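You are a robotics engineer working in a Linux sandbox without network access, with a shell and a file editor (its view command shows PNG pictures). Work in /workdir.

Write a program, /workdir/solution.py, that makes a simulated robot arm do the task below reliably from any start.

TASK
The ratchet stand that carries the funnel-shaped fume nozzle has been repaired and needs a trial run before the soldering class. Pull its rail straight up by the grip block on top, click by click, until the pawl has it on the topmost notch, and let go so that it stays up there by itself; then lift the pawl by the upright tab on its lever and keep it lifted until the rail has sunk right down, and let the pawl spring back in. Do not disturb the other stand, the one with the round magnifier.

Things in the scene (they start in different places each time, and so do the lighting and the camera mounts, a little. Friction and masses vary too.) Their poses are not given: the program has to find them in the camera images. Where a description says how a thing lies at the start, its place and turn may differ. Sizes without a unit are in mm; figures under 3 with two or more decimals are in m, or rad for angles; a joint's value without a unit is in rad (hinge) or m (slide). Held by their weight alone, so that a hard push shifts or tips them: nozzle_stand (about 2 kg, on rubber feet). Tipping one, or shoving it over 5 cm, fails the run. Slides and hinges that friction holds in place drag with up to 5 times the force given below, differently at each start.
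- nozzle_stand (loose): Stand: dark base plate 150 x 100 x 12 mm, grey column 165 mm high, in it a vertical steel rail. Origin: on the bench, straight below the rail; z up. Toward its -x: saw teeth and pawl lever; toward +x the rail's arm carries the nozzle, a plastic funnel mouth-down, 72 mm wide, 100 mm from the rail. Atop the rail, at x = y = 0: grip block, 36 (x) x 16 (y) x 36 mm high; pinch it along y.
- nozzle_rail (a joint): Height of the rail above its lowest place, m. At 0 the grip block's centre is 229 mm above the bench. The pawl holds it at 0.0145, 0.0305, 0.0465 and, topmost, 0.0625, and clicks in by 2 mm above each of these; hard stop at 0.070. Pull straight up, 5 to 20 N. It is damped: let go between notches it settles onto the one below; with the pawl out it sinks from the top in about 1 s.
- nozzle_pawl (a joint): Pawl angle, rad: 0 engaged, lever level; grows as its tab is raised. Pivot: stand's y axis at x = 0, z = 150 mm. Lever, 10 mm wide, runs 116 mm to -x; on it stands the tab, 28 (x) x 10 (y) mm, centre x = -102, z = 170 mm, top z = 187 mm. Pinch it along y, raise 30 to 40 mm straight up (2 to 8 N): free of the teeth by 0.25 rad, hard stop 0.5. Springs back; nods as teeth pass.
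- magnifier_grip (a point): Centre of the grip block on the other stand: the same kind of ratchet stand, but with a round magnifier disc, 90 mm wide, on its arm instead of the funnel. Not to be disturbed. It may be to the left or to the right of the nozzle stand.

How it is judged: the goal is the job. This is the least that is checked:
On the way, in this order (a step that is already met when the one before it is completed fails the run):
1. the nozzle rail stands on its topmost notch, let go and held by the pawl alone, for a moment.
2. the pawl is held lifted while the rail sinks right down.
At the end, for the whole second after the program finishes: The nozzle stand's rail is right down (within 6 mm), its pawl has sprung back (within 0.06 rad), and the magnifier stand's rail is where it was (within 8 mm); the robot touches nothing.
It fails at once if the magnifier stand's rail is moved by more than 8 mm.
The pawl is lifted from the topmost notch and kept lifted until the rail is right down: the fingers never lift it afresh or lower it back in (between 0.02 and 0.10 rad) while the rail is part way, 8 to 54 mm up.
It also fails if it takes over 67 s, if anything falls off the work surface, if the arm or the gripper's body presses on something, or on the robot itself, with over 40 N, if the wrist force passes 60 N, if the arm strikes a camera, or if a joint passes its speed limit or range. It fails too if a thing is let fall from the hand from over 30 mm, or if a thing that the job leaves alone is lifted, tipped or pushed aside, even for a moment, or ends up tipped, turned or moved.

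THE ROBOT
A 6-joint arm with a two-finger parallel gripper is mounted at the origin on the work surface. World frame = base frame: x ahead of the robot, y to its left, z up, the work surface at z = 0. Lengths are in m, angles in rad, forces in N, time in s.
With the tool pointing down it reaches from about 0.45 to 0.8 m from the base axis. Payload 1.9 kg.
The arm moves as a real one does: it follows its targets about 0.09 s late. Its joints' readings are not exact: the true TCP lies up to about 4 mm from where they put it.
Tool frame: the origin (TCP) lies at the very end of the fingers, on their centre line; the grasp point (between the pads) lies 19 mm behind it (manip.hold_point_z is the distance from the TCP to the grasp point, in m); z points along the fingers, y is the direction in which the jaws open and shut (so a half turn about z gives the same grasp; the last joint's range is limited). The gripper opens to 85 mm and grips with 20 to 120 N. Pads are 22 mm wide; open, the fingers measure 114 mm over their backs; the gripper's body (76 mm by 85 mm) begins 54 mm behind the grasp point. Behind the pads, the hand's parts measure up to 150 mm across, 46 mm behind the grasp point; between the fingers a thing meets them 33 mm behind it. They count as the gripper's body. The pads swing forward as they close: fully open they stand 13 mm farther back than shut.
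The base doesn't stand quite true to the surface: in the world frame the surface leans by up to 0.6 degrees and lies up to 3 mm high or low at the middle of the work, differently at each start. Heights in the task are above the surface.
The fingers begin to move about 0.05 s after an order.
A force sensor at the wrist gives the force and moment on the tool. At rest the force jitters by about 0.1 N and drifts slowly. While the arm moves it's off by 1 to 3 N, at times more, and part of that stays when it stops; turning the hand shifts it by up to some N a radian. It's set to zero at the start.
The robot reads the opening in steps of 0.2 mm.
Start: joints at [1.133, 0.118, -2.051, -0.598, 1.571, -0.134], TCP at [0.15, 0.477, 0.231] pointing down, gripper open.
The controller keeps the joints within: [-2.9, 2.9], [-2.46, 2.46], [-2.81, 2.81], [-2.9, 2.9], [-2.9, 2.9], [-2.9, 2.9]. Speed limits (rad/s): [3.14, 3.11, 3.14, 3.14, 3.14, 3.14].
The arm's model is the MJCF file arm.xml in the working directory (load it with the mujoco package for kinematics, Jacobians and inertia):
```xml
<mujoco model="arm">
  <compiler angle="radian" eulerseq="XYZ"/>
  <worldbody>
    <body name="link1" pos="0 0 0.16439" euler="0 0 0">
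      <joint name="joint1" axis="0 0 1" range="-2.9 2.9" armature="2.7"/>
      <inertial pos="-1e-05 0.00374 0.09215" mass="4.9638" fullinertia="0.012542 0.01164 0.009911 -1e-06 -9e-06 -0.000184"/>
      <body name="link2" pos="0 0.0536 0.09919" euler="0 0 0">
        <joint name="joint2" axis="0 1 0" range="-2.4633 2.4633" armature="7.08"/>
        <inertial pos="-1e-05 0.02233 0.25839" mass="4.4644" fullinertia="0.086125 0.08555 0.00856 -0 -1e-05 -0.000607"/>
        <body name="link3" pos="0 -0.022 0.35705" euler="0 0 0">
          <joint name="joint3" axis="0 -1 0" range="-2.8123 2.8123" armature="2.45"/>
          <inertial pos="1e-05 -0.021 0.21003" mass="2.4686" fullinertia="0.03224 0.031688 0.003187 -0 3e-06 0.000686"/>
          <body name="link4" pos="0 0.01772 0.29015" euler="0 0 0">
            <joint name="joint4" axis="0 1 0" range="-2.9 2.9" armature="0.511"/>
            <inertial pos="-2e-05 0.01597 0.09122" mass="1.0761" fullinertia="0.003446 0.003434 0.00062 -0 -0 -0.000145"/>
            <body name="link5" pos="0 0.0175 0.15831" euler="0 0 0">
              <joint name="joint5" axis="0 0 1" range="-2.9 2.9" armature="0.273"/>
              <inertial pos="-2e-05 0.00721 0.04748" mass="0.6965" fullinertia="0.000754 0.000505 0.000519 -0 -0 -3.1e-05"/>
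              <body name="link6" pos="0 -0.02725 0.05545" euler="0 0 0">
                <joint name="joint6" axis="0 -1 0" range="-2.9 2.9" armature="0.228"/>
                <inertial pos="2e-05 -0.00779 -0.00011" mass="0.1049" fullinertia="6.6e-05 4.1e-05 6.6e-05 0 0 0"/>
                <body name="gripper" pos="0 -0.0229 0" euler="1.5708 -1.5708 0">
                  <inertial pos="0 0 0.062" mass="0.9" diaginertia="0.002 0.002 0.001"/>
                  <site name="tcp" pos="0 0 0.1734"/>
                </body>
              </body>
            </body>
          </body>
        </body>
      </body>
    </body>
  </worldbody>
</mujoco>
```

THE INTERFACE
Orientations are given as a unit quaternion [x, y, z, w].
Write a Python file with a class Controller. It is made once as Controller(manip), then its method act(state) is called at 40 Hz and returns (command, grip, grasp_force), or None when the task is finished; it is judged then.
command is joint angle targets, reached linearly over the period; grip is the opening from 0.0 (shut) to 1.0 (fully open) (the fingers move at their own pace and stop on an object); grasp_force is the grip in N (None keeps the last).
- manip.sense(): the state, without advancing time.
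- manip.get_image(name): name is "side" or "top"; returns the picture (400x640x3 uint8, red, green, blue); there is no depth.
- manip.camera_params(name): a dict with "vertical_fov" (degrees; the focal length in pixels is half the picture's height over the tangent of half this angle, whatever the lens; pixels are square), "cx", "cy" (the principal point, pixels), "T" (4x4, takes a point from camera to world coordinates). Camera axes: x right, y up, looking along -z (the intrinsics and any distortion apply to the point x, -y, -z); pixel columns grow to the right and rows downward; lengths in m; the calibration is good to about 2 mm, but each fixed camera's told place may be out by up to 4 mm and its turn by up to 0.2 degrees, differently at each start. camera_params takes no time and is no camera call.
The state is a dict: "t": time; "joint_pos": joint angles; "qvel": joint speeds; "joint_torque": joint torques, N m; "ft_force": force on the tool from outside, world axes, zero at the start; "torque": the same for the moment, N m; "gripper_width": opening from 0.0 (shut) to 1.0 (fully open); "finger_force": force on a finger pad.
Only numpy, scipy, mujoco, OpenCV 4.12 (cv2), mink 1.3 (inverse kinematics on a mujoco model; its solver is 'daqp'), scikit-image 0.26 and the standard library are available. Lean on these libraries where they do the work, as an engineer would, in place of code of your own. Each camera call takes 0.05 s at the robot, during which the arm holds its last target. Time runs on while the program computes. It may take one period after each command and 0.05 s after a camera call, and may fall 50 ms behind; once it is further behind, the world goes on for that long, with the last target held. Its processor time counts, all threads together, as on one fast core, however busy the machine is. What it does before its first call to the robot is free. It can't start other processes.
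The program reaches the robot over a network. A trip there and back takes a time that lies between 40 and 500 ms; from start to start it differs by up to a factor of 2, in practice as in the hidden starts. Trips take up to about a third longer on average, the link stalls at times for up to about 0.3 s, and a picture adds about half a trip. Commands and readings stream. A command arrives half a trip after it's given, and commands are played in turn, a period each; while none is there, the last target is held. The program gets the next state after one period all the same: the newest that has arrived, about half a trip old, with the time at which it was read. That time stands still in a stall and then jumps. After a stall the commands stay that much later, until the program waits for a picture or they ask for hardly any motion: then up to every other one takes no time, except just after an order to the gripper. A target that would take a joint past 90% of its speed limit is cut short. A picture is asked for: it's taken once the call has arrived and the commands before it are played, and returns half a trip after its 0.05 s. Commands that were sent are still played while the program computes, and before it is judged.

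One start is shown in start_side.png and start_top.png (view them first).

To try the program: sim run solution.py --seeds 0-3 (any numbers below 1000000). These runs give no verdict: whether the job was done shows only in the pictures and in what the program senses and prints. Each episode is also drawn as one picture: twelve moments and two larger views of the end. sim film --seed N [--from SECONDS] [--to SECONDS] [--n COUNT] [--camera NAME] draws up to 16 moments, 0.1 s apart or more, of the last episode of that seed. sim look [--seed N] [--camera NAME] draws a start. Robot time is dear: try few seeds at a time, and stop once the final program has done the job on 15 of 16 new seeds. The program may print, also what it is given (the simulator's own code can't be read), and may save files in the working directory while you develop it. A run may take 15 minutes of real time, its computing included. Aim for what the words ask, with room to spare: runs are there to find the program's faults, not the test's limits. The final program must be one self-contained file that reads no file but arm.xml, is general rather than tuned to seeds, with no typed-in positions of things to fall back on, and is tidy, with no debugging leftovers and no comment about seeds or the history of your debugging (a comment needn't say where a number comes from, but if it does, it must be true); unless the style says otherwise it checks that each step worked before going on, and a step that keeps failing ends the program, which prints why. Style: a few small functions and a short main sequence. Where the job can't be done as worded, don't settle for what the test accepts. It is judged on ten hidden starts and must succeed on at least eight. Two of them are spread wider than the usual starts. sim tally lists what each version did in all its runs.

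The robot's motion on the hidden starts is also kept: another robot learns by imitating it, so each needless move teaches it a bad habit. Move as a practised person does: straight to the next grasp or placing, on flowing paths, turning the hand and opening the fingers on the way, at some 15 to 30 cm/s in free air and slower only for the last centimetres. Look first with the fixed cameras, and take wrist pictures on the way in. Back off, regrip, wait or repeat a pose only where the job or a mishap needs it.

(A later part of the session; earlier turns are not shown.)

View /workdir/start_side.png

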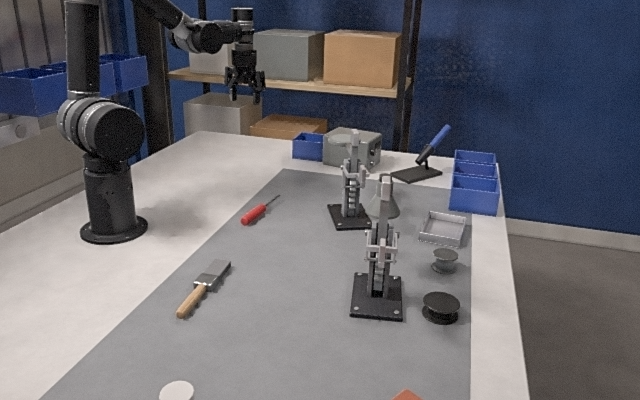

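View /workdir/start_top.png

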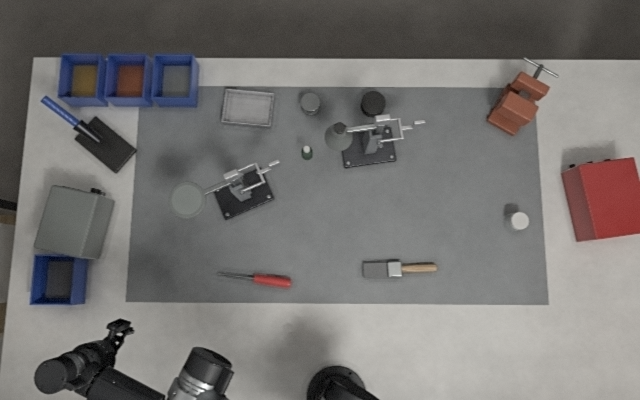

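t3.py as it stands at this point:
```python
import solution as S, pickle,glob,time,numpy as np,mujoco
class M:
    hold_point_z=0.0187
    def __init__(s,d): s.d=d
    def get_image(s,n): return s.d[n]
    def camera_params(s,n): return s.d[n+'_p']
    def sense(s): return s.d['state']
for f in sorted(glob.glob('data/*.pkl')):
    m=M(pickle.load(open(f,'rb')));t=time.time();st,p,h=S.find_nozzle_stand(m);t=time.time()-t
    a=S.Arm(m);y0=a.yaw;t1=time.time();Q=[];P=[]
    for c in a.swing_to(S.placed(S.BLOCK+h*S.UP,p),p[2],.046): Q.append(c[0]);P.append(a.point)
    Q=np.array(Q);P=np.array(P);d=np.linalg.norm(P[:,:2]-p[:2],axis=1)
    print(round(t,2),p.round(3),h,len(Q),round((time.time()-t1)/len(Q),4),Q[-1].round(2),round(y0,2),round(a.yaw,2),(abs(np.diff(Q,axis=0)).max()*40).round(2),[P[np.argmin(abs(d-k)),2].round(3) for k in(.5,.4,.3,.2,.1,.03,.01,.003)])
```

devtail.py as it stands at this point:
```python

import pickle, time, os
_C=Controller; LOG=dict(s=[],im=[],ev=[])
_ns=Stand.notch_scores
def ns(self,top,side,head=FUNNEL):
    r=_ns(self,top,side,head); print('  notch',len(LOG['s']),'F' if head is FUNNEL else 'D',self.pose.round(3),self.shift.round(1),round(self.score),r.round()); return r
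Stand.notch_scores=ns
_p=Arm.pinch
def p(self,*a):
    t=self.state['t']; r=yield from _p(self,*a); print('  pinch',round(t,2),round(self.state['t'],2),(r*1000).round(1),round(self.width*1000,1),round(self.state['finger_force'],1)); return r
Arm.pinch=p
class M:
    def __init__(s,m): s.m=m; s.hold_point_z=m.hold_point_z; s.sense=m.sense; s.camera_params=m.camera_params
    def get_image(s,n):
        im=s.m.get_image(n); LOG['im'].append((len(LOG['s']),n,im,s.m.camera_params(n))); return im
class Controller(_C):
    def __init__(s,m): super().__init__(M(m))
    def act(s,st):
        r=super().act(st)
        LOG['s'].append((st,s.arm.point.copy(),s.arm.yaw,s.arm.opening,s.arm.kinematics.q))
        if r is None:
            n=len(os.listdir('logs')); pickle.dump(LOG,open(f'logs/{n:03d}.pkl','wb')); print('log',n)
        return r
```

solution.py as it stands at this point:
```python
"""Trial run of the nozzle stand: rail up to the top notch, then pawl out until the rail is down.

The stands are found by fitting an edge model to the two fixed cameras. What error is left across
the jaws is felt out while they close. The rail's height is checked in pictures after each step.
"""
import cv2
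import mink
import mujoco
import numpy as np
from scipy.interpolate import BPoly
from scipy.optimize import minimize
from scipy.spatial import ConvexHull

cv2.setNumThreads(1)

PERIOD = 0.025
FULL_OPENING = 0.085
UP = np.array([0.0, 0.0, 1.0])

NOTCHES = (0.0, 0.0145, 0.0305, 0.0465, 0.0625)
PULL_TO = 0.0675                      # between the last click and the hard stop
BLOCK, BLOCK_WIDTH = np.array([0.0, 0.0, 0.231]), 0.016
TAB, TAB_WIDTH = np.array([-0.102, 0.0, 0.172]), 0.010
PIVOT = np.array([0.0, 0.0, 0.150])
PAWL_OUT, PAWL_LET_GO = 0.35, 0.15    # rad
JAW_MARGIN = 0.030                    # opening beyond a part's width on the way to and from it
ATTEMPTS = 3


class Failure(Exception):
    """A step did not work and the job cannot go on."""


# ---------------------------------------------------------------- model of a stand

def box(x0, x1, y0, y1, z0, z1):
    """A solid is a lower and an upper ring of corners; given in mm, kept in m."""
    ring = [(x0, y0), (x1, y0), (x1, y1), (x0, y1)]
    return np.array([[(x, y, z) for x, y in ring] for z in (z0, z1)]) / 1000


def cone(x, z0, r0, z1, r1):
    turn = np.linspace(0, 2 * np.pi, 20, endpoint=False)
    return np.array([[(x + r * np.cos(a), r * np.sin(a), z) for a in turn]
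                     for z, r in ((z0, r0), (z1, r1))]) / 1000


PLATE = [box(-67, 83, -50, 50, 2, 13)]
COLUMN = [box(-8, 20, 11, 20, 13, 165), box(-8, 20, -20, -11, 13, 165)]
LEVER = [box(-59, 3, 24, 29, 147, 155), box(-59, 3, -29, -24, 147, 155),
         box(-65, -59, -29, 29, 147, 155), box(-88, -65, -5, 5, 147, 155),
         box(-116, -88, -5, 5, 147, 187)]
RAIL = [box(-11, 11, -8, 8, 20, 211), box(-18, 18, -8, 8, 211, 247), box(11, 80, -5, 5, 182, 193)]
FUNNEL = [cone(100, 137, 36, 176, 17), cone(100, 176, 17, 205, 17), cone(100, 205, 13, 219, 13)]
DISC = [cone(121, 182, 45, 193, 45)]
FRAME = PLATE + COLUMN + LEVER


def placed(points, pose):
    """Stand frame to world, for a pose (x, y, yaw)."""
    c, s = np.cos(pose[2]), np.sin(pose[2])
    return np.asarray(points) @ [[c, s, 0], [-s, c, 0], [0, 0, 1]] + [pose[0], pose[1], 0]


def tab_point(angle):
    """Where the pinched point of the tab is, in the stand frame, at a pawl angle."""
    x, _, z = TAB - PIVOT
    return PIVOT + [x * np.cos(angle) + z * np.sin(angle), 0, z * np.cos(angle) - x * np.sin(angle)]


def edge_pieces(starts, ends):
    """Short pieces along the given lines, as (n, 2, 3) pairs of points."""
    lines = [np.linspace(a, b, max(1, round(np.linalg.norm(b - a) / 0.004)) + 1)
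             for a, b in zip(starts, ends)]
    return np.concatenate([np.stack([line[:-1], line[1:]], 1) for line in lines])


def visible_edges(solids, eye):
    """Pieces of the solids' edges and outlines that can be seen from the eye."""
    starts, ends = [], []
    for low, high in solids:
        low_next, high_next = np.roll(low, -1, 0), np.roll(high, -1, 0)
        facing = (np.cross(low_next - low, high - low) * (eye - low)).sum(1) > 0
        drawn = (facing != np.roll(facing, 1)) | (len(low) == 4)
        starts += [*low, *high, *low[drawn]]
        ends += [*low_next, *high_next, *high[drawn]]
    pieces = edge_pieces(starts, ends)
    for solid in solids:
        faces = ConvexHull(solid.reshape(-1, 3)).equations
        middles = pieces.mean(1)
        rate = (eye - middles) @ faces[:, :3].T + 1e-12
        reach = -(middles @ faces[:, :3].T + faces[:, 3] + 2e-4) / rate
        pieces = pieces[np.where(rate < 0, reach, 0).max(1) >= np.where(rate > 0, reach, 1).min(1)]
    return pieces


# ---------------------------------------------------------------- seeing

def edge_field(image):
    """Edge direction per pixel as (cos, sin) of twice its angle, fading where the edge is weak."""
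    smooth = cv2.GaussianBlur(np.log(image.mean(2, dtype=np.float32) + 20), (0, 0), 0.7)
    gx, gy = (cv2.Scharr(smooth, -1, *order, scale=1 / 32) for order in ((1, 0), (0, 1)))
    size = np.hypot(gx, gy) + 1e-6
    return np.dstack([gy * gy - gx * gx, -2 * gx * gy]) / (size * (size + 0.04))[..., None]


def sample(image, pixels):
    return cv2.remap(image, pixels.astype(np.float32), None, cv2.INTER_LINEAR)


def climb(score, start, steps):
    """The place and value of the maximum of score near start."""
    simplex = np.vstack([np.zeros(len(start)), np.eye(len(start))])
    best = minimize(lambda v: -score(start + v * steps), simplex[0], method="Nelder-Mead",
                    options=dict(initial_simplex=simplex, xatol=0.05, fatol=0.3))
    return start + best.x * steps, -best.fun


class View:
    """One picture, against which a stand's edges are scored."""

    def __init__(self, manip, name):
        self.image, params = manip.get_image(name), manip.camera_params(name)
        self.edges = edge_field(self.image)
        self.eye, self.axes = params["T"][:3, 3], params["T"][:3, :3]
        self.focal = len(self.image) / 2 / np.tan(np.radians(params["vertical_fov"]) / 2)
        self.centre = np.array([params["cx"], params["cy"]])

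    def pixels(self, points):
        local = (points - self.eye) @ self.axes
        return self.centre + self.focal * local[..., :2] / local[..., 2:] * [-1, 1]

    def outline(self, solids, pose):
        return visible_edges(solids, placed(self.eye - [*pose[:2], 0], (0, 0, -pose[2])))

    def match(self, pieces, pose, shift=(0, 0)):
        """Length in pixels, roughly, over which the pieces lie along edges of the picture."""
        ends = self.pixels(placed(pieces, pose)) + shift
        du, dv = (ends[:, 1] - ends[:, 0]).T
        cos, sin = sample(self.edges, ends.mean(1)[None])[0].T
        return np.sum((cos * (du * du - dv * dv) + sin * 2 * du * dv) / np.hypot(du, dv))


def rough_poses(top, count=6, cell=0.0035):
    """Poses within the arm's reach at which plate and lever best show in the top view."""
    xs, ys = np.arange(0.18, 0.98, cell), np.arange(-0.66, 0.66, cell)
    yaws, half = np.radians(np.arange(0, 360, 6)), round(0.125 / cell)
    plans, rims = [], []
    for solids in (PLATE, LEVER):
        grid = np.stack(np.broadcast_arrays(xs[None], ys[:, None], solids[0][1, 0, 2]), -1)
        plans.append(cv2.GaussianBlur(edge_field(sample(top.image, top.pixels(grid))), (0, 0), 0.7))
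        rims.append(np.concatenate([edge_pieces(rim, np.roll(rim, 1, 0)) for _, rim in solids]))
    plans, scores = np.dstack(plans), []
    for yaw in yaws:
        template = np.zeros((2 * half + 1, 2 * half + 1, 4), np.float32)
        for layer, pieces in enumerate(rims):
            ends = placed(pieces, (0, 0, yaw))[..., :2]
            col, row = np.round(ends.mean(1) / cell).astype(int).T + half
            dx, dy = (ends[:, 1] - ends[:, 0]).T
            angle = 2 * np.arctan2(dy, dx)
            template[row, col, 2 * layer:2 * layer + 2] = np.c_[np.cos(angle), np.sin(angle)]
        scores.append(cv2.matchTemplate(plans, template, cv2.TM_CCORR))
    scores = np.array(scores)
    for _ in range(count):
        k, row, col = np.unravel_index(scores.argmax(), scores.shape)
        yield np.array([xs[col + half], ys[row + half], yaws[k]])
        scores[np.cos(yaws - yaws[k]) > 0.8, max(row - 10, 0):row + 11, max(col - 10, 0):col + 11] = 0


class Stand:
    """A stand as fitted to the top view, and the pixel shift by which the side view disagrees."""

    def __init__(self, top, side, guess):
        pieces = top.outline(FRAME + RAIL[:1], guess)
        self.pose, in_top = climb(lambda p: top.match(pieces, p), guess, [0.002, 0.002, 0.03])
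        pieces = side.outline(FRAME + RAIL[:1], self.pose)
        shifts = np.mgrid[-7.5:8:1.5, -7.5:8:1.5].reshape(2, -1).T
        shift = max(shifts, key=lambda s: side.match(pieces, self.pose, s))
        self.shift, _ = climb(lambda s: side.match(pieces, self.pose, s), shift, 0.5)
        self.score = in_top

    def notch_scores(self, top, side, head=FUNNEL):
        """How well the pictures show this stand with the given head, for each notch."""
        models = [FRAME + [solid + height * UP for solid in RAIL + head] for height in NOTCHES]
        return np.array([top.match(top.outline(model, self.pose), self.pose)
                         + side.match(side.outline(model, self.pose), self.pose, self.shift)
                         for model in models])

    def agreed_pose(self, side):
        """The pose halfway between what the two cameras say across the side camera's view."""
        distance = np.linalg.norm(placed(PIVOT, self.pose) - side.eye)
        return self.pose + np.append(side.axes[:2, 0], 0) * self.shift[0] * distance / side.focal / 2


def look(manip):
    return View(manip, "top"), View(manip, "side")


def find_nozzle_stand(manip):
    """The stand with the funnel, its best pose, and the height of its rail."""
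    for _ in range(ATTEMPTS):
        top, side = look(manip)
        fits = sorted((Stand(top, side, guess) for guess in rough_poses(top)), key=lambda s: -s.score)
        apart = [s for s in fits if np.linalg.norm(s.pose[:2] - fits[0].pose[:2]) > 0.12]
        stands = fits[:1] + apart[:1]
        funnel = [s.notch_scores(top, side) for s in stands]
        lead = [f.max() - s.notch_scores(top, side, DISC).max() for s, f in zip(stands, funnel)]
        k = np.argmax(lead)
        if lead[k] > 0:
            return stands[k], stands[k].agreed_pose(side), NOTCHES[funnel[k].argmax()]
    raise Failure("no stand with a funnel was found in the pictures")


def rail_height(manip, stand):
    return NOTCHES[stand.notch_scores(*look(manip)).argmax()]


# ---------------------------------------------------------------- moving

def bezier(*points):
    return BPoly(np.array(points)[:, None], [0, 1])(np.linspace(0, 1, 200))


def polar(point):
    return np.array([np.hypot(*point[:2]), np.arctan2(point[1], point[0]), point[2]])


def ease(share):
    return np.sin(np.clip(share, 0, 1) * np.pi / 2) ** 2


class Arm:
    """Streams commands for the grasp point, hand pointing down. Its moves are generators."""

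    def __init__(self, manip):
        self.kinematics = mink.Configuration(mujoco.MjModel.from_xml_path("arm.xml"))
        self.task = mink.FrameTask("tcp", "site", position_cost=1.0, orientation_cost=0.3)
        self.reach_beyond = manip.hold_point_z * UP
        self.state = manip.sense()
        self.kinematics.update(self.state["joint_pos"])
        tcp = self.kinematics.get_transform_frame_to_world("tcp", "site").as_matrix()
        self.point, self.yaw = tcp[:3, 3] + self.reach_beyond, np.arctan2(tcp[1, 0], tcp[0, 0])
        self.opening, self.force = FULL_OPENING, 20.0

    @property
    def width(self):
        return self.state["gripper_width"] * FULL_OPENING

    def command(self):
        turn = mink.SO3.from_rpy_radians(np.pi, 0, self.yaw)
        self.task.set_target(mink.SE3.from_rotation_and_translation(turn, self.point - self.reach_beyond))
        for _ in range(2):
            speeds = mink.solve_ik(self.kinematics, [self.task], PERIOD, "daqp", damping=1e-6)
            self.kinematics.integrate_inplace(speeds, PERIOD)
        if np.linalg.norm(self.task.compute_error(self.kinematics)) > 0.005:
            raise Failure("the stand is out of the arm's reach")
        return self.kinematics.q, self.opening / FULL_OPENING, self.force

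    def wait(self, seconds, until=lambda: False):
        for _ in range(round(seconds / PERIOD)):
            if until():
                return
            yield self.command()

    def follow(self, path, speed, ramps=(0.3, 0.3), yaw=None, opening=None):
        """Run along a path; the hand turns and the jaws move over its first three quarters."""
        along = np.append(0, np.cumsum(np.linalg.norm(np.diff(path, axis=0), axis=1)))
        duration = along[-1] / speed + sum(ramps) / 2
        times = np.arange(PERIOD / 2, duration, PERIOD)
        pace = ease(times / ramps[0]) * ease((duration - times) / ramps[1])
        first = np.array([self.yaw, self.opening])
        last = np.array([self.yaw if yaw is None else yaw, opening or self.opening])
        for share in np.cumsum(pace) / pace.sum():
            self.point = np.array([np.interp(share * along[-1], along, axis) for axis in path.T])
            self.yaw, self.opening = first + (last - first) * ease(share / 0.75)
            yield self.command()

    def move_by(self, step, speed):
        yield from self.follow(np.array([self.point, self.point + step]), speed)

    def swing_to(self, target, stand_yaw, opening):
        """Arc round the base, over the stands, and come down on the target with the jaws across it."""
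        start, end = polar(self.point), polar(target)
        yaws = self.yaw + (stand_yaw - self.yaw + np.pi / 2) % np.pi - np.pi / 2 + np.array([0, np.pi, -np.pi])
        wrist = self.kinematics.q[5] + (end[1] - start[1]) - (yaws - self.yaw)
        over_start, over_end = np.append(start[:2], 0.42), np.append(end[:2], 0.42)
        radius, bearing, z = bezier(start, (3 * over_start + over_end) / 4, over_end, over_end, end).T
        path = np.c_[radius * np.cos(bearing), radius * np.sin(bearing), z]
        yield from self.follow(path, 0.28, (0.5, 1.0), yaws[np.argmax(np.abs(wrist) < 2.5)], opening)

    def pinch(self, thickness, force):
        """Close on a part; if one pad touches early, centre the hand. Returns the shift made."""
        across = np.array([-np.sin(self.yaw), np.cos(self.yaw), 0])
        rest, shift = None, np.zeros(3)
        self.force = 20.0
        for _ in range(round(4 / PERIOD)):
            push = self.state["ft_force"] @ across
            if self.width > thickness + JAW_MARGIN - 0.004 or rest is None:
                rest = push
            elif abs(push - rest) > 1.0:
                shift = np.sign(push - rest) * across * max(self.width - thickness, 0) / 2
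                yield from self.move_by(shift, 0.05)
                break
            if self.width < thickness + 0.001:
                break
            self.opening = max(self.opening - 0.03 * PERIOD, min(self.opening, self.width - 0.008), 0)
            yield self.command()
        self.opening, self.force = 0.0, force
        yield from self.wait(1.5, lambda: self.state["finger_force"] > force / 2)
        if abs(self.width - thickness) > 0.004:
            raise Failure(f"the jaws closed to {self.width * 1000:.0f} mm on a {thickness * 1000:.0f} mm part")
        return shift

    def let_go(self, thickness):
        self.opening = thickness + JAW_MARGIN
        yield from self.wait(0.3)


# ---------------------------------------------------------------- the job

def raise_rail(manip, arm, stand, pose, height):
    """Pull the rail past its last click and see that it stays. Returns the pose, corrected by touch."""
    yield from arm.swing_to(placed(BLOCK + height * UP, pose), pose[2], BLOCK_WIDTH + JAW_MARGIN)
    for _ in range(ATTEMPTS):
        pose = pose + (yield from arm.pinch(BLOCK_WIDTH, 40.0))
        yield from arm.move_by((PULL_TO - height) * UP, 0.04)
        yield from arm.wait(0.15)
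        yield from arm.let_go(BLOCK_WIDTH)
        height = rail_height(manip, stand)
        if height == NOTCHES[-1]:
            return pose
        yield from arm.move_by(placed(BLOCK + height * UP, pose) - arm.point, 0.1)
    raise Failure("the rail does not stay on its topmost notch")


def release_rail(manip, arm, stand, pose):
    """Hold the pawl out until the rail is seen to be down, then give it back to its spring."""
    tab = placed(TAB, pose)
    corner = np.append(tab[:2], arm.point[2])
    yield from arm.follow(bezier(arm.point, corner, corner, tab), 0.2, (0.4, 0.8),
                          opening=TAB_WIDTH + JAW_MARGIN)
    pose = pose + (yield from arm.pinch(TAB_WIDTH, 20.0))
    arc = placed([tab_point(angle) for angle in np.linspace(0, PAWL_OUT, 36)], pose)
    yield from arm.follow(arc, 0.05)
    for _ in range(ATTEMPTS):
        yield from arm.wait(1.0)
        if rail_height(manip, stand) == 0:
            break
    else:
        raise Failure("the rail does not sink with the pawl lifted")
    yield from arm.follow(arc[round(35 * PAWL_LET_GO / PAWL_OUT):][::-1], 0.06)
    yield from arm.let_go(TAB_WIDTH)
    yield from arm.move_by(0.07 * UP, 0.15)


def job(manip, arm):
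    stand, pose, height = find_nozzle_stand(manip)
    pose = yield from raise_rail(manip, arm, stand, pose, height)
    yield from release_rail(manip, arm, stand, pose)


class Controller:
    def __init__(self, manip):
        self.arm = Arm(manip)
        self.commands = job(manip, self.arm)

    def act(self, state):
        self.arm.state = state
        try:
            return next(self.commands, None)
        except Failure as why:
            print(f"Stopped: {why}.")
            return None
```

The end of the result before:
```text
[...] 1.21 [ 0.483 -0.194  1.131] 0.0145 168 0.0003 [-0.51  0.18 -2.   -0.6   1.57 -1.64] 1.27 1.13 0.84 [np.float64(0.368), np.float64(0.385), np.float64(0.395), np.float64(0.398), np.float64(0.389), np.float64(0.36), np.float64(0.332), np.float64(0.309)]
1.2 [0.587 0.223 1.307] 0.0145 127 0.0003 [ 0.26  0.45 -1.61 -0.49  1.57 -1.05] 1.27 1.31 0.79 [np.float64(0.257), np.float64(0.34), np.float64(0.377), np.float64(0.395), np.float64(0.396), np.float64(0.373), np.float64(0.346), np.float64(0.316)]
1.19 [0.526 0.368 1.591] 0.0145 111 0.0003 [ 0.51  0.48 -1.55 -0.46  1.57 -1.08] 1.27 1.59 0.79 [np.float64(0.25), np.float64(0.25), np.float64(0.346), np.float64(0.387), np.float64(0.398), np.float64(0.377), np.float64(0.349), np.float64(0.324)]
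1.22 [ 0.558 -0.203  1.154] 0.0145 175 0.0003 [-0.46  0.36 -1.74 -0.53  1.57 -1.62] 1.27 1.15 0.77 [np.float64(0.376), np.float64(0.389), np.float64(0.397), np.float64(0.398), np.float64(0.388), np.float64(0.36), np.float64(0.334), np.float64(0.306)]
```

```bash
cd /workdir; cat solution.py devtail.py > dev.py; sim run dev.py --seeds 0-1; ls pics
```

```text
seed 0: ran (17.47 s, 1.45 s of it while the program computed)
  peaks (forces smoothed over 0.04 s; joint_speed as a share of its limit): {'wrist_N': 11.75, 'joint_speed': 0.24}
  printed:
      notch 0 F [0.612 0.277 1.01 ] [-1.  -1.5] 393 [796. 973. 792. 731. 693.]
      notch 0 F [ 0.588 -0.091  2.07 ] [-2.1 -0.3] 328 [1072.  994.  928.  889.  880.]
      notch 0 D [0.612 0.277 1.01 ] [-1.  -1.5] 393 [732. 795. 766. 709. 698.]
      notch 0 D [ 0.588 -0.091  2.07 ] [-2.1 -0.3] 328 [1175. 1048.  982.  952.  935.]
      pinch 4.81 6.13 [0. 0. 0.] 15.4 45.8
      notch 262 F [0.612 0.277 1.01 ] [-1.  -1.5] 393 [528. 597. 616. 609. 763.]
      pinch 10.43 11.66 [0. 0. 0.] 9.7 18.4
      notch 458 F [0.612 0.277 1.01 ] [-1.  -1.5] 393 [617. 462. 427. 370. 342.]
    log 0
seed 1: ran (18.65 s, 1.49 s of it while the program computed)
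  peaks (forces smoothed over 0.04 s; joint_speed as a share of its limit): {'wrist_N': 12.35, 'joint_speed': 0.35}
  printed:
      notch 0 F [0.554 0.32  1.204] [1.9 2.8] 352 [756. 746. 717. 692. 691.]
      notch 0 F [ 0.547 -0.101  2.172] [1.5 4. ] 329 [ 930. 1051.  997.  947.  903.]
      notch 0 D [0.554 0.32  1.204] [1.9 2.8] 352 [855. 783. 775. 711. 681.]
      notch 0 D [ 0.547 -0.101  2.172] [1.5 4. ] 329 [878. 971. 927. 885. 869.]
      pinch 5.61 7.23 [-0.2 -0.1  0. ] 15.4 45.2
      notch 306 F [ 0.547 -0.101  2.172] [1.5 4. ] 329 [574. 588. 609. 650. 742.]
      pinch 11.5 12.89 [-1.3 -0.9  0. ] 9.7 19.8
      notch 508 F [ 0.547 -0.101  2.172] [1.5 4. ] 329 [807. 792. 738. 708. 656.]
    log 1
seed 0 drawn, picture: /workdir/pics/film_10_0.png
seed 1 drawn, picture: /workdir/pics/film_10_1.png
2 run
all_side.png
all_top.png
film_10_0.png
film_10_1.png
look_1.png
look_2.png
look_3.png
ov.png
z1.png
z2.png
```

View /workdir/pics/film_10_1.png

```bash
cd /workdir; cat > plot.py <<'E'
import pickle,sys,numpy as np,cv2,mujoco
m=mujoco.MjModel.from_xml_path('arm.xml');d=mujoco.MjData(m)
def load(n):
    L=pickle.load(open(f'logs/{n:03d}.pkl','rb'));R=[]
    for st,p,yaw,op,q in L['s']:
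        d.qpos[:]=st['joint_pos'];mujoco.mj_kinematics(m,d);f=st['ft_force'];c,s=np.cos(yaw),np.sin(yaw)
        R.append([st['t'],f[0]*c+f[1]*s,-f[0]*s+f[1]*c,f[2],st['gripper_width']*85,op*1e3,st['finger_force'],(d.site_xpos[0][2]+.0187)*1e3,p[2]*1e3])
    return L,np.array(R)
if __name__=='__main__':
  ims=[]
  for n in map(int,sys.argv[1:]):
    L,R=load(n);R=R[np.argmax(R[:,5]<47):];H=420;im=np.full((H,1800,3),255,np.uint8);x=np.arange(len(R))*1800/len(R)
    for v in range(-15,16,5): cv2.line(im,(0,H//2-v*13),(1800,H//2-v*13),(210,)*3)
    for y,c in[(R[:,1]*13,(0,0,255)),(R[:,2]*13,(0,160,0)),(R[:,3]*13,(255,0,0)),(R[:,4]*4,(0,0,0)),(R[:,5]*4,(150,150,150)),(R[:,6]*3,(200,0,200)),((R[:,7]-240)*2.5,(0,160,255))]:
        cv2.polylines(im,[np.c_[x,H/2-y].astype(np.int32)],False,c,1,cv2.LINE_AA)
    for i in range(0,len(R),40): cv2.putText(im,f'{R[i,0]:.1f}',(int(x[i]),H-5),0,.4,(0,0,0))
    ims.append(im)
  cv2.imwrite('pics/plot.png',np.vstack(ims))
E
python plot.py 0 1
```

View /workdir/pics/plot.png

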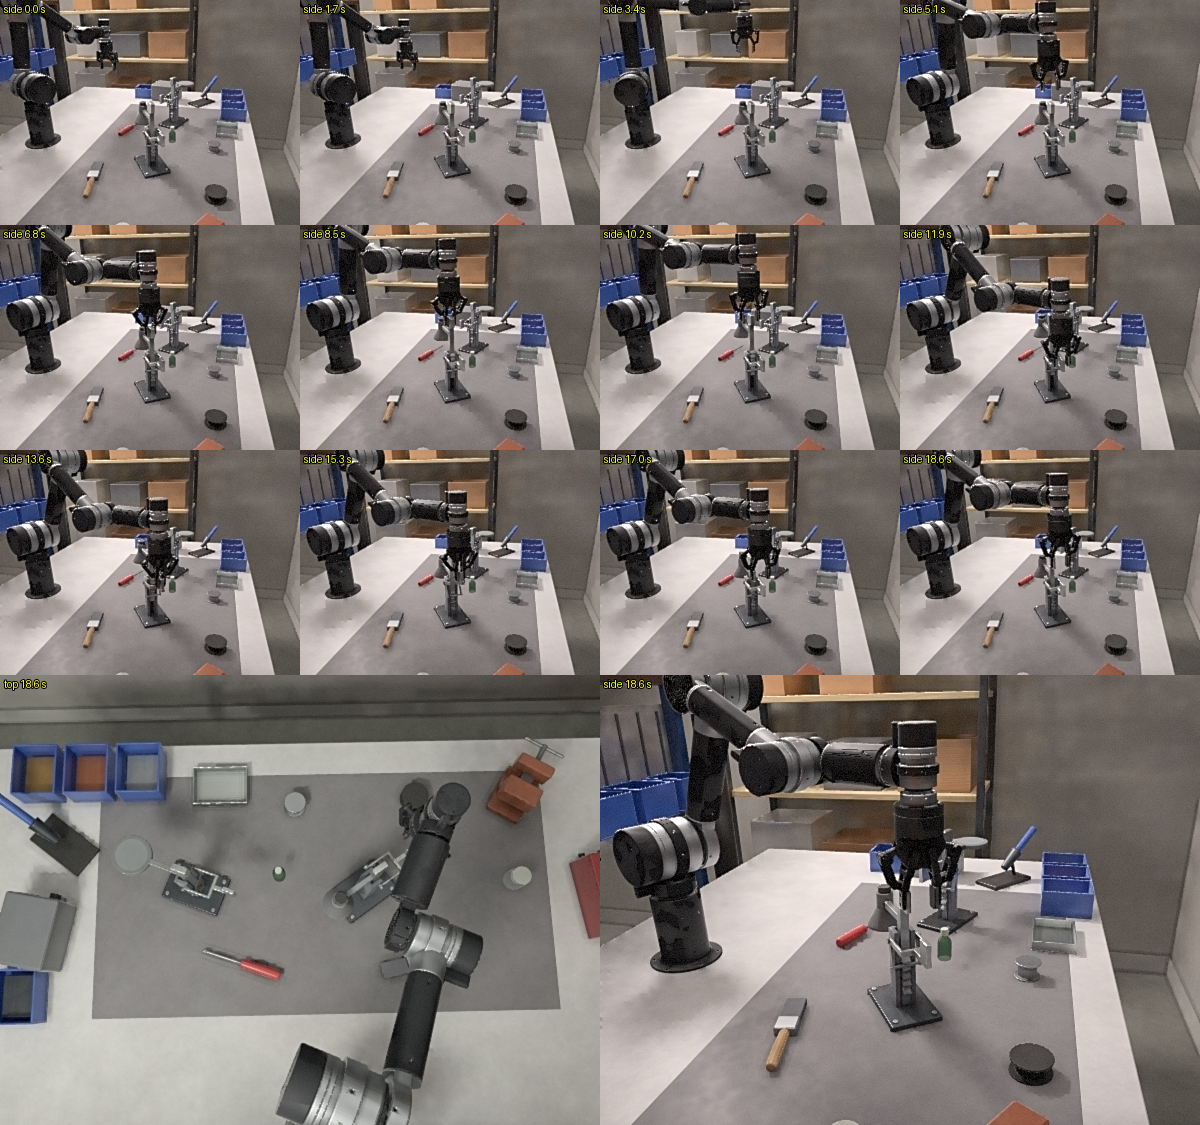

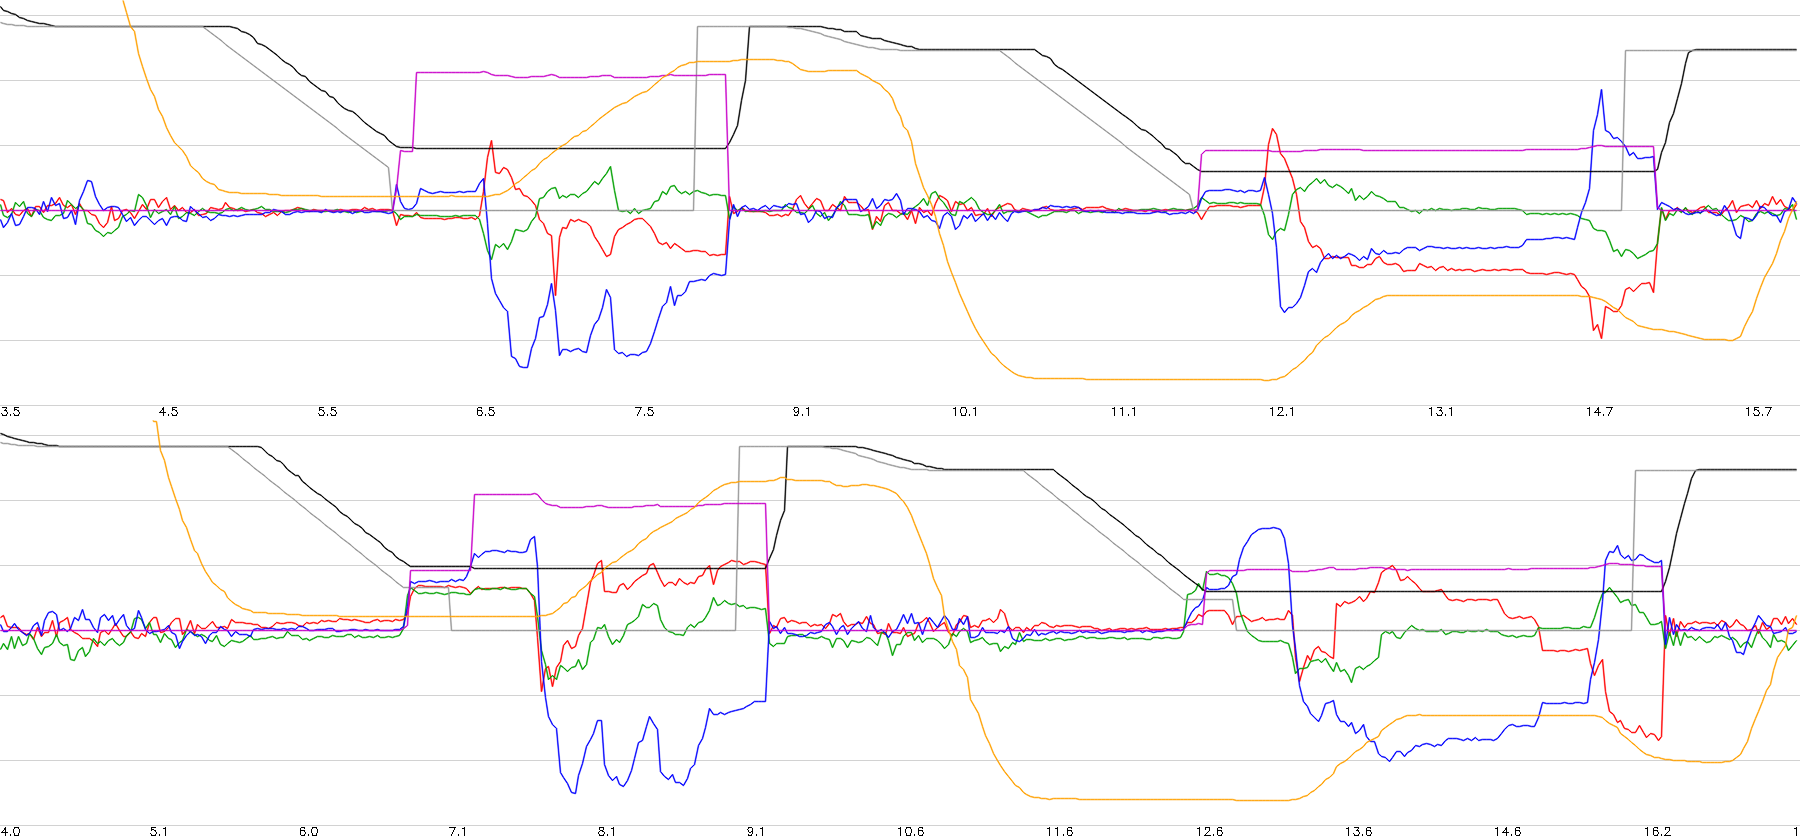

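```bash
cd /workdir; cat > chk.py <<'E'
import pickle,sys,numpy as np,cv2,solution as S
class M:
    def __init__(s,ims): s.d={n:(im,p) for _,n,im,p in ims}
    def get_image(s,n): return s.d[n][0]
    def camera_params(s,n): return s.d[n][1]
if __name__=='__main__':
  rows=[]
  for n in map(int,sys.argv[1:]):
    L=pickle.load(open(f'logs/{n:03d}.pkl','rb'));st,p,h=S.find_nozzle_stand(M(L['im'][:2]));row=[]
    for c in(0,1):
      for k,h in((2,.0625),(len(L['im'])-2,0)):
        v=S.look(M(L['im'][k:k+2]))[c];px=v.pixels(S.placed(v.outline(S.FRAME+[s+h*S.UP for s in S.RAIL+S.FUNNEL],st.pose),st.pose))+(st.shift if c else 0)
        o=np.maximum((px.mean((0,1))-(60,100)).astype(int),0);im=cv2.resize(v.image[o[1]:o[1]+190,o[0]:o[0]+120],(480,760),interpolation=cv2.INTER_CUBIC)
        for a in px.mean(1)[::2]: cv2.circle(im,tuple(((a-o+.5)*4-.5).round().astype(int)),1,(255,0,0),-1)
        row.append(im)
    rows.append(np.hstack(row))
  cv2.imwrite('pics/chk.png',np.vstack(rows)[...,::-1])
E
python chk.py 0 1
```

View /workdir/pics/chk.png

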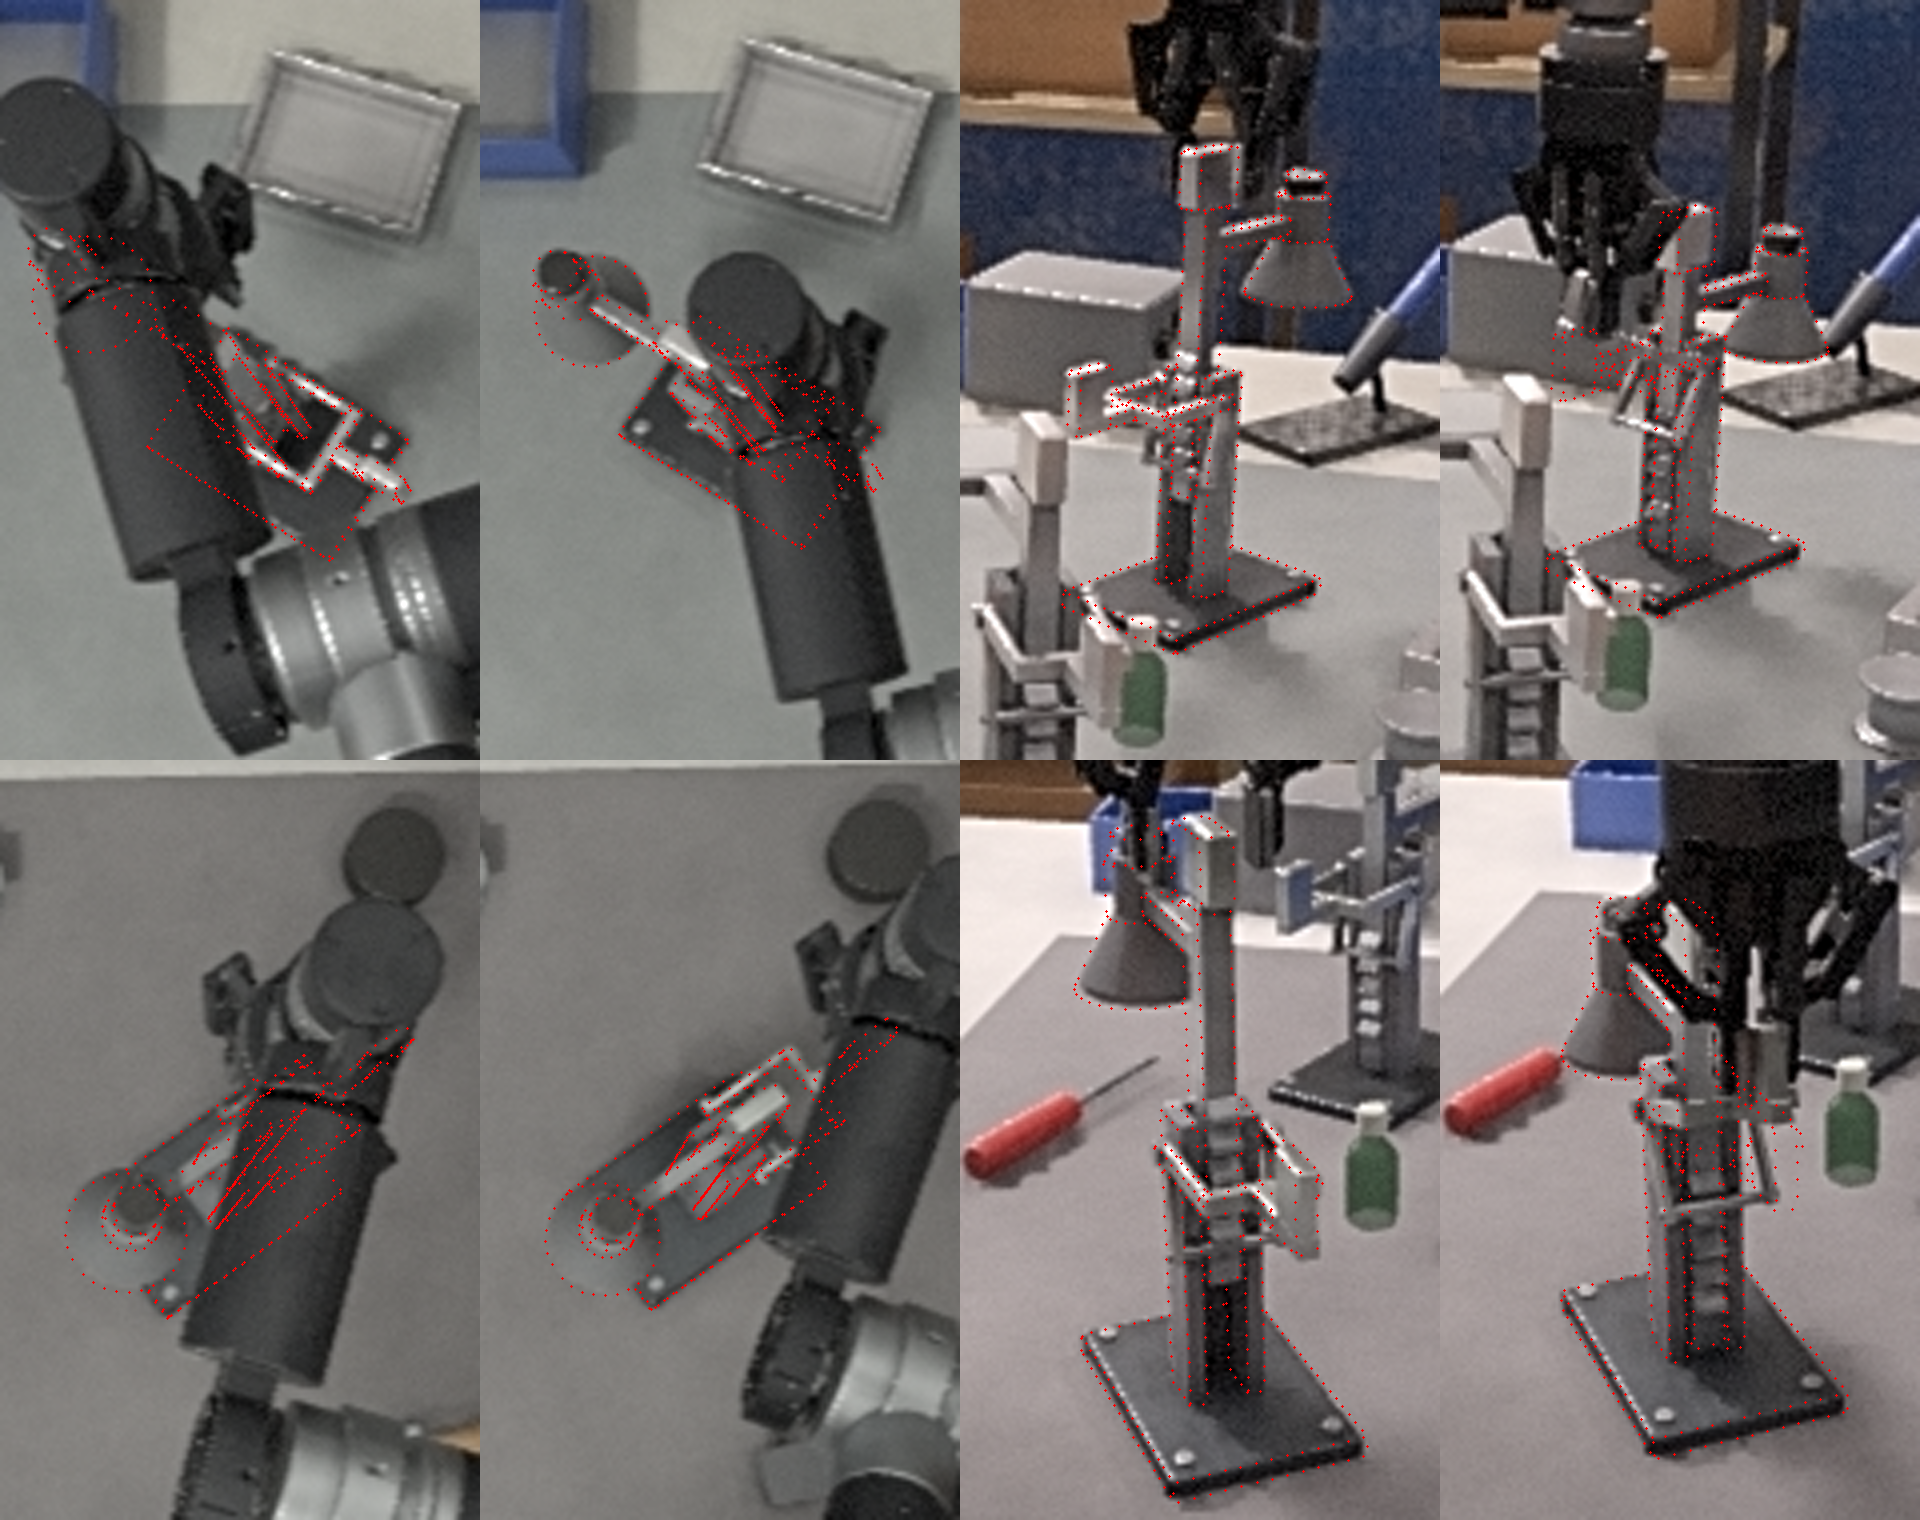

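```bash
cd /workdir; python - <<'E'
s=open('solution.py').read()
def rep(a,b):
    global s
    assert s.count(a)==1,a
    s=s.replace(a,b)
rep('''JAW_MARGIN = 0.030                    # opening beyond a part's width on the way to and from it
''','''BLOCK_OPENING, TAB_OPENING = 0.046, 0.032
''')
rep("box(-11, 11, -8, 8, 20, 211)","box(-11, 11, -8, 8, 14, 211)")
rep("FRAME = PLATE + COLUMN + LEVER\n","")
rep('''def tab_point(angle):
    """Where the pinched point of the tab is, in the stand frame, at a pawl angle."""
    x, _, z = TAB - PIVOT
    return PIVOT + [x * np.cos(angle) + z * np.sin(angle), 0, z * np.cos(angle) - x * np.sin(angle)]
''','''def swung(points, pawl):
    """Points of the lever, in the stand frame, at a pawl angle."""
    c, s = np.cos(pawl), np.sin(pawl)
    return (points - PIVOT) @ [[c, 0, -s], [0, 1, 0], [s, 0, c]] + PIVOT


def stand_model(head, rail=0.0, pawl=0.0):
    return (PLATE + COLUMN + [swung(solid, pawl) for solid in LEVER]
            + [solid + rail * UP for solid in RAIL + head])
''')
a=s.index("class Stand:");b=s.index("    def agreed_pose")
s=s[:a]+'''class Stand:
    """A stand as fitted to the top view, and the pixel shift by which the side view disagrees."""

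    def __init__(self, top, side, guess):
        body = PLATE + COLUMN + LEVER + RAIL[:1]
        pieces = top.outline(body, guess)
        self.pose, self.score = climb(lambda p: top.match(pieces, p), guess, [0.002, 0.002, 0.03])
        pieces = side.outline(body, self.pose)
        shifts = np.mgrid[-7.5:8:1.5, -7.5:8:1.5].reshape(2, -1).T
        shift = max(shifts, key=lambda s: side.match(pieces, self.pose, s))
        self.shift, _ = climb(lambda s: side.match(pieces, self.pose, s), shift, 0.5)

    def scores(self, views, models):
        """How well the two views show each of the models, allowing the stand a pixel's play."""
        play = np.mgrid[-0.8:1:0.8, -0.8:1:0.8].reshape(2, -1).T
        scores = np.zeros(len(models))
        for view, shift in zip(views, (0, self.shift)):
            for k, model in enumerate(models):
                pieces = view.outline(model, self.pose)
                scores[k] += max(view.match(pieces, self.pose, shift + step) for step in play)
        return scores

    def notch_scores(self, views, head=FUNNEL, pawl=0.0):
        return self.scores(views, [stand_model(head, rail, pawl) for rail in NOTCHES])

    def rail_height(self, views, pawl=0.0):
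        return NOTCHES[self.notch_scores(views, pawl=pawl).argmax()]

    def pawl_is_in(self, views):
        models = [stand_model(FUNNEL, pawl=pawl) for pawl in (0.0, 0.1, 0.2, 0.3)]
        return self.scores(views, models).argmax() == 0

'''+s[b:]
rep("top, side = look(manip)","top, side = views = look(manip)")
rep("s.notch_scores(top, side) for","s.notch_scores(views) for")
rep("s.notch_scores(top, side, DISC)","s.notch_scores(views, DISC)")
rep('''def rail_height(manip, stand):
    return NOTCHES[stand.notch_scores(*look(manip)).argmax()]


''','')
rep('''hand pointing down. Its moves are generators."""''','''hand pointing down but for its lean. Moves are generators."""''')
rep("self.reach_beyond = manip.hold_point_z * UP","self.grasp_to_tcp = mink.SE3.from_translation(manip.hold_point_z * UP)")
rep('''        tcp = self.kinematics.get_transform_frame_to_world("tcp", "site").as_matrix()
        self.point, self.yaw = tcp[:3, 3] + self.reach_beyond, np.arctan2(tcp[1, 0], tcp[0, 0])
''','''        grasp = self.kinematics.get_transform_frame_to_world("tcp", "site") @ self.grasp_to_tcp.inverse()
        self.point, self.yaw = grasp.translation(), grasp.rotation().compute_yaw_radians()
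        self.lean = np.zeros(3)  # rotation vector in the world frame
''')
rep('''        turn = mink.SO3.from_rpy_radians(np.pi, 0, self.yaw)
        self.task.set_target(mink.SE3.from_rotation_and_translation(turn, self.point - self.reach_beyond))
''','''        turn = mink.SO3.exp(self.lean) @ mink.SO3.from_rpy_radians(np.pi, 0, self.yaw)
        self.task.set_target(mink.SE3.from_rotation_and_translation(turn, self.point) @ self.grasp_to_tcp)
''')
rep('''yaw=None, opening=None):
        """Run along a path; the hand turns and the jaws move over its first three quarters."""''','''yaw=None, opening=None, lean=None):
        """Run along a path. Lean changes evenly along it, yaw and jaws over its first three quarters."""''')
rep('''        for share in np.cumsum''','''        first_lean, last_lean = self.lean, self.lean if lean is None else lean
        for share in np.cumsum''')
rep('''ease(share / 0.75)
''','''ease(share / 0.75)
            self.lean = first_lean + (last_lean - first_lean) * share
''')
a=s.index("        rest, shift = None");b=s.index("        self.opening, self.force = 0.0, force")
s=s[:a]+'''        start, rest, shift = self.opening, None, np.zeros(3)
        self.force = 20.0
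        for _ in range(round(4 / PERIOD)):
            push = self.state["ft_force"] @ across
            if rest is None or self.width > start - 0.004:
                rest = push
            elif self.width < thickness + 0.001:
                break
            elif abs(push - rest) > 1.0:
                shift = np.sign(push - rest) * across * (self.width - thickness) / 2
                yield from self.move_by(shift, 0.05)
                break
            # The order never leads the reading by much, so a touch cannot grow into a shove.
            self.opening = max(self.opening - 0.03 * PERIOD, min(self.opening, self.width - 0.010), 0)
            yield self.command()
'''+s[b:]
rep('''    def let_go(self, thickness):
        self.opening = thickness + JAW_MARGIN
''','''    def let_go(self, opening):
        self.opening = opening
''')
rep("pose[2], BLOCK_WIDTH + JAW_MARGIN)","pose[2], BLOCK_OPENING)")
rep("let_go(BLOCK_WIDTH)","let_go(BLOCK_OPENING)")
rep("height = rail_height(manip, stand)","height = stand.rail_height(look(manip))")
a=s.index("def release_rail");b=s.index("def job")
s=s[:a]+'''def swing_pawl(arm, pose, leans, start, end):
    """Carry the pinched tab round its pivot, the hand pitching with it."""
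    arc = placed([swung(TAB, angle) for angle in np.linspace(start, end, 20)], pose)
    yield from arm.follow(arc, 0.05, lean=leans[0] + (leans[1] - leans[0]) * end / PAWL_OUT)


def release_rail(manip, arm, stand, pose):
    """Hold the pawl out until the rail is seen to be down, then give it back to its spring."""
    tab = placed(TAB, pose)
    # The hand starts leaning away from the rail, so that it can pitch with the lever and stay
    # clear of the grip block. Close to the robot's base the wrist has less room to lean.
    lean_back = np.interp(polar(tab)[0], [0.40, 0.46], [0.0, 0.25])
    leans = np.outer([-lean_back, 0.10], placed([0, 1, 0], (0, 0, pose[2])))
    corner = np.append(tab[:2], arm.point[2])
    yield from arm.follow(bezier(arm.point, corner, corner, tab), 0.2, (0.4, 0.8),
                          opening=TAB_OPENING, lean=leans[0])
    pose = pose + (yield from arm.pinch(TAB_WIDTH, 20.0))
    yield from swing_pawl(arm, pose, leans, 0.0, PAWL_OUT)
    for _ in range(ATTEMPTS):
        yield from arm.wait(1.0)
        if stand.rail_height(look(manip), PAWL_OUT) == 0:
            break
    yield from swing_pawl(arm, pose, leans, PAWL_OUT, PAWL_LET_GO)
    yield from arm.let_go(TAB_OPENING)
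    yield from arm.move_by(0.07 * UP, 0.15)
    views = look(manip)
    if stand.rail_height(views) != 0:
        raise Failure("the rail has not sunk right down")
    if not stand.pawl_is_in(views):
        raise Failure("the pawl has not sprung back")


'''+s[b:]
open('solution.py','w').write(s)
s=open('devtail.py').read()
a=s.index("_ns=");b=s.index("_p=")
s=s[:a]+'''_ns=Stand.scores
def ns(self,views,models):
    r=_ns(self,views,models); print('  sc',len(LOG['s']),len(models[0]),self.pose.round(3),self.shift.round(1),round(self.score),(r-r.max()).round(),round(r.max())); return r
Stand.scores=ns
'''+s[b:]
open('devtail.py','w').write(s)
E
cat > t4.py <<'E'
import sys,pickle,numpy as np,solution as S
from chk import M
from plot import load
for n in map(int,sys.argv[1:]):
    L,R=load(n);st,p,h=S.find_nozzle_stand(M(L['im'][:2]))
    for k,a in((2,0),(4,.35)):
        r=st.notch_scores(S.look(M(L['im'][k:k+2])),pawl=a);print((r-r.max()).round())
    for i in np.where((R[1:,6]>0)&(R[:-1,6]==0))[0]: print(R[i-2:i+7,[0,2,4,6]].round(2).T)
E
python t4.py 0 1; python t3.py | cut -c1-110
```

```text
[-224. -162. -145. -151.    0.]
[   0. -145. -181. -241. -258.]
[[ 5.920e+00  5.960e+00  5.980e+00  6.010e+00  6.030e+00  6.060e+00
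   6.080e+00  6.110e+00  6.130e+00]
 [-1.300e-01 -1.000e-02 -1.000e-02 -2.800e-01 -7.000e-01 -5.200e-01
  -5.000e-01 -5.000e-01 -3.700e-01]
 [ 1.861e+01  1.731e+01  1.657e+01  1.582e+01  1.563e+01  1.563e+01
   1.563e+01  1.563e+01  1.545e+01]
 [ 0.000e+00  0.000e+00  0.000e+00  6.800e+00  1.969e+01  1.964e+01
   1.961e+01  1.961e+01  4.581e+01]]
[[11.58 11.59 11.62 11.64 11.66 11.68 11.72 11.76 11.78]
 [-0.    0.07  0.09  0.31  0.95  0.73  0.54  0.57  0.48]
 [11.73 11.73 10.98 10.24  9.68  9.68  9.68  9.68  9.68]
 [ 0.    0.    0.    0.16 18.43 19.74 19.76 19.76 19.76]]
[-178. -145. -115.  -72.    0.]
[   0.  -14.  -72. -103. -145.]
[[ 6.68  6.71  6.73  6.75  6.78  6.81  6.83  6.86  6.88]
 [-0.54 -0.49 -0.46  0.08  2.69  3.28  3.02  2.77  2.84]
 [19.36 18.43 17.68 17.12 16.38 15.82 15.82 15.82 15.82]
 [ 0.    0.    0.    0.41  1.62 19.85 19.8  19.78 19.78]]
[[12.47 12.49 12.52 12.54 12.57 12.6  12.62 12.64 12.68]
 [-0.63 -0.63 -0.6  -0.09  2.73  2.82  3.05  3.6   3.03]
 [16.19 15.45 14.7  13.96 13.21 12.47 11.73 11.17 10.24]
 [ 0.    0.    0.    0.29  1.62  1.82  1.94  2.07  1.98]]
1.27 [0.55  0.25  1.203] 0.0145 120 0.0003 [ 0.32  0.39 -1.7  -0.52  1.57 -0.89] 1.27 1.2 0.81 [np.float64(0.2
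1.3 [ 0.548 -0.1    2.173] 0.0145 158 0.0003 [-0.3   0.27 -1.87 -0.57  1.57 -2.47] 1.27 2.17 1.11 [np.float64(
1.28 [0.61  0.277 1.008] 0.0145 126 0.0003 [ 0.33  0.55 -1.43 -0.42  1.57 -0.68] 1.27 1.01 0.76 [np.float64(0.
1.29 [ 0.42  -0.145  1.492] 0.0145 157 0.0003 [-0.48 -0.03 -2.22 -0.63  1.57 -1.97] 1.27 1.49 0.9 [np.float64(
1.3 [ 0.483 -0.194  1.13 ] 0.0145 168 0.0003 [-0.51  0.18 -2.   -0.6   1.57 -1.64] 1.27 1.13 0.84 [np.float64(
1.27 [0.587 0.223 1.307] 0.0145 127 0.0003 [ 0.26  0.45 -1.61 -0.49  1.57 -1.05] 1.27 1.31 0.79 [np.float64(0.
1.29 [0.526 0.368 1.588] 0.0145 111 0.0003 [ 0.51  0.48 -1.55 -0.46  1.57 -1.08] 1.27 1.59 0.79 [np.float64(0.
1.29 [ 0.558 -0.203  1.154] 0.0145 175 0.0003 [-0.46  0.36 -1.74 -0.53  1.57 -1.62] 1.27 1.15 0.77 [np.float64
```

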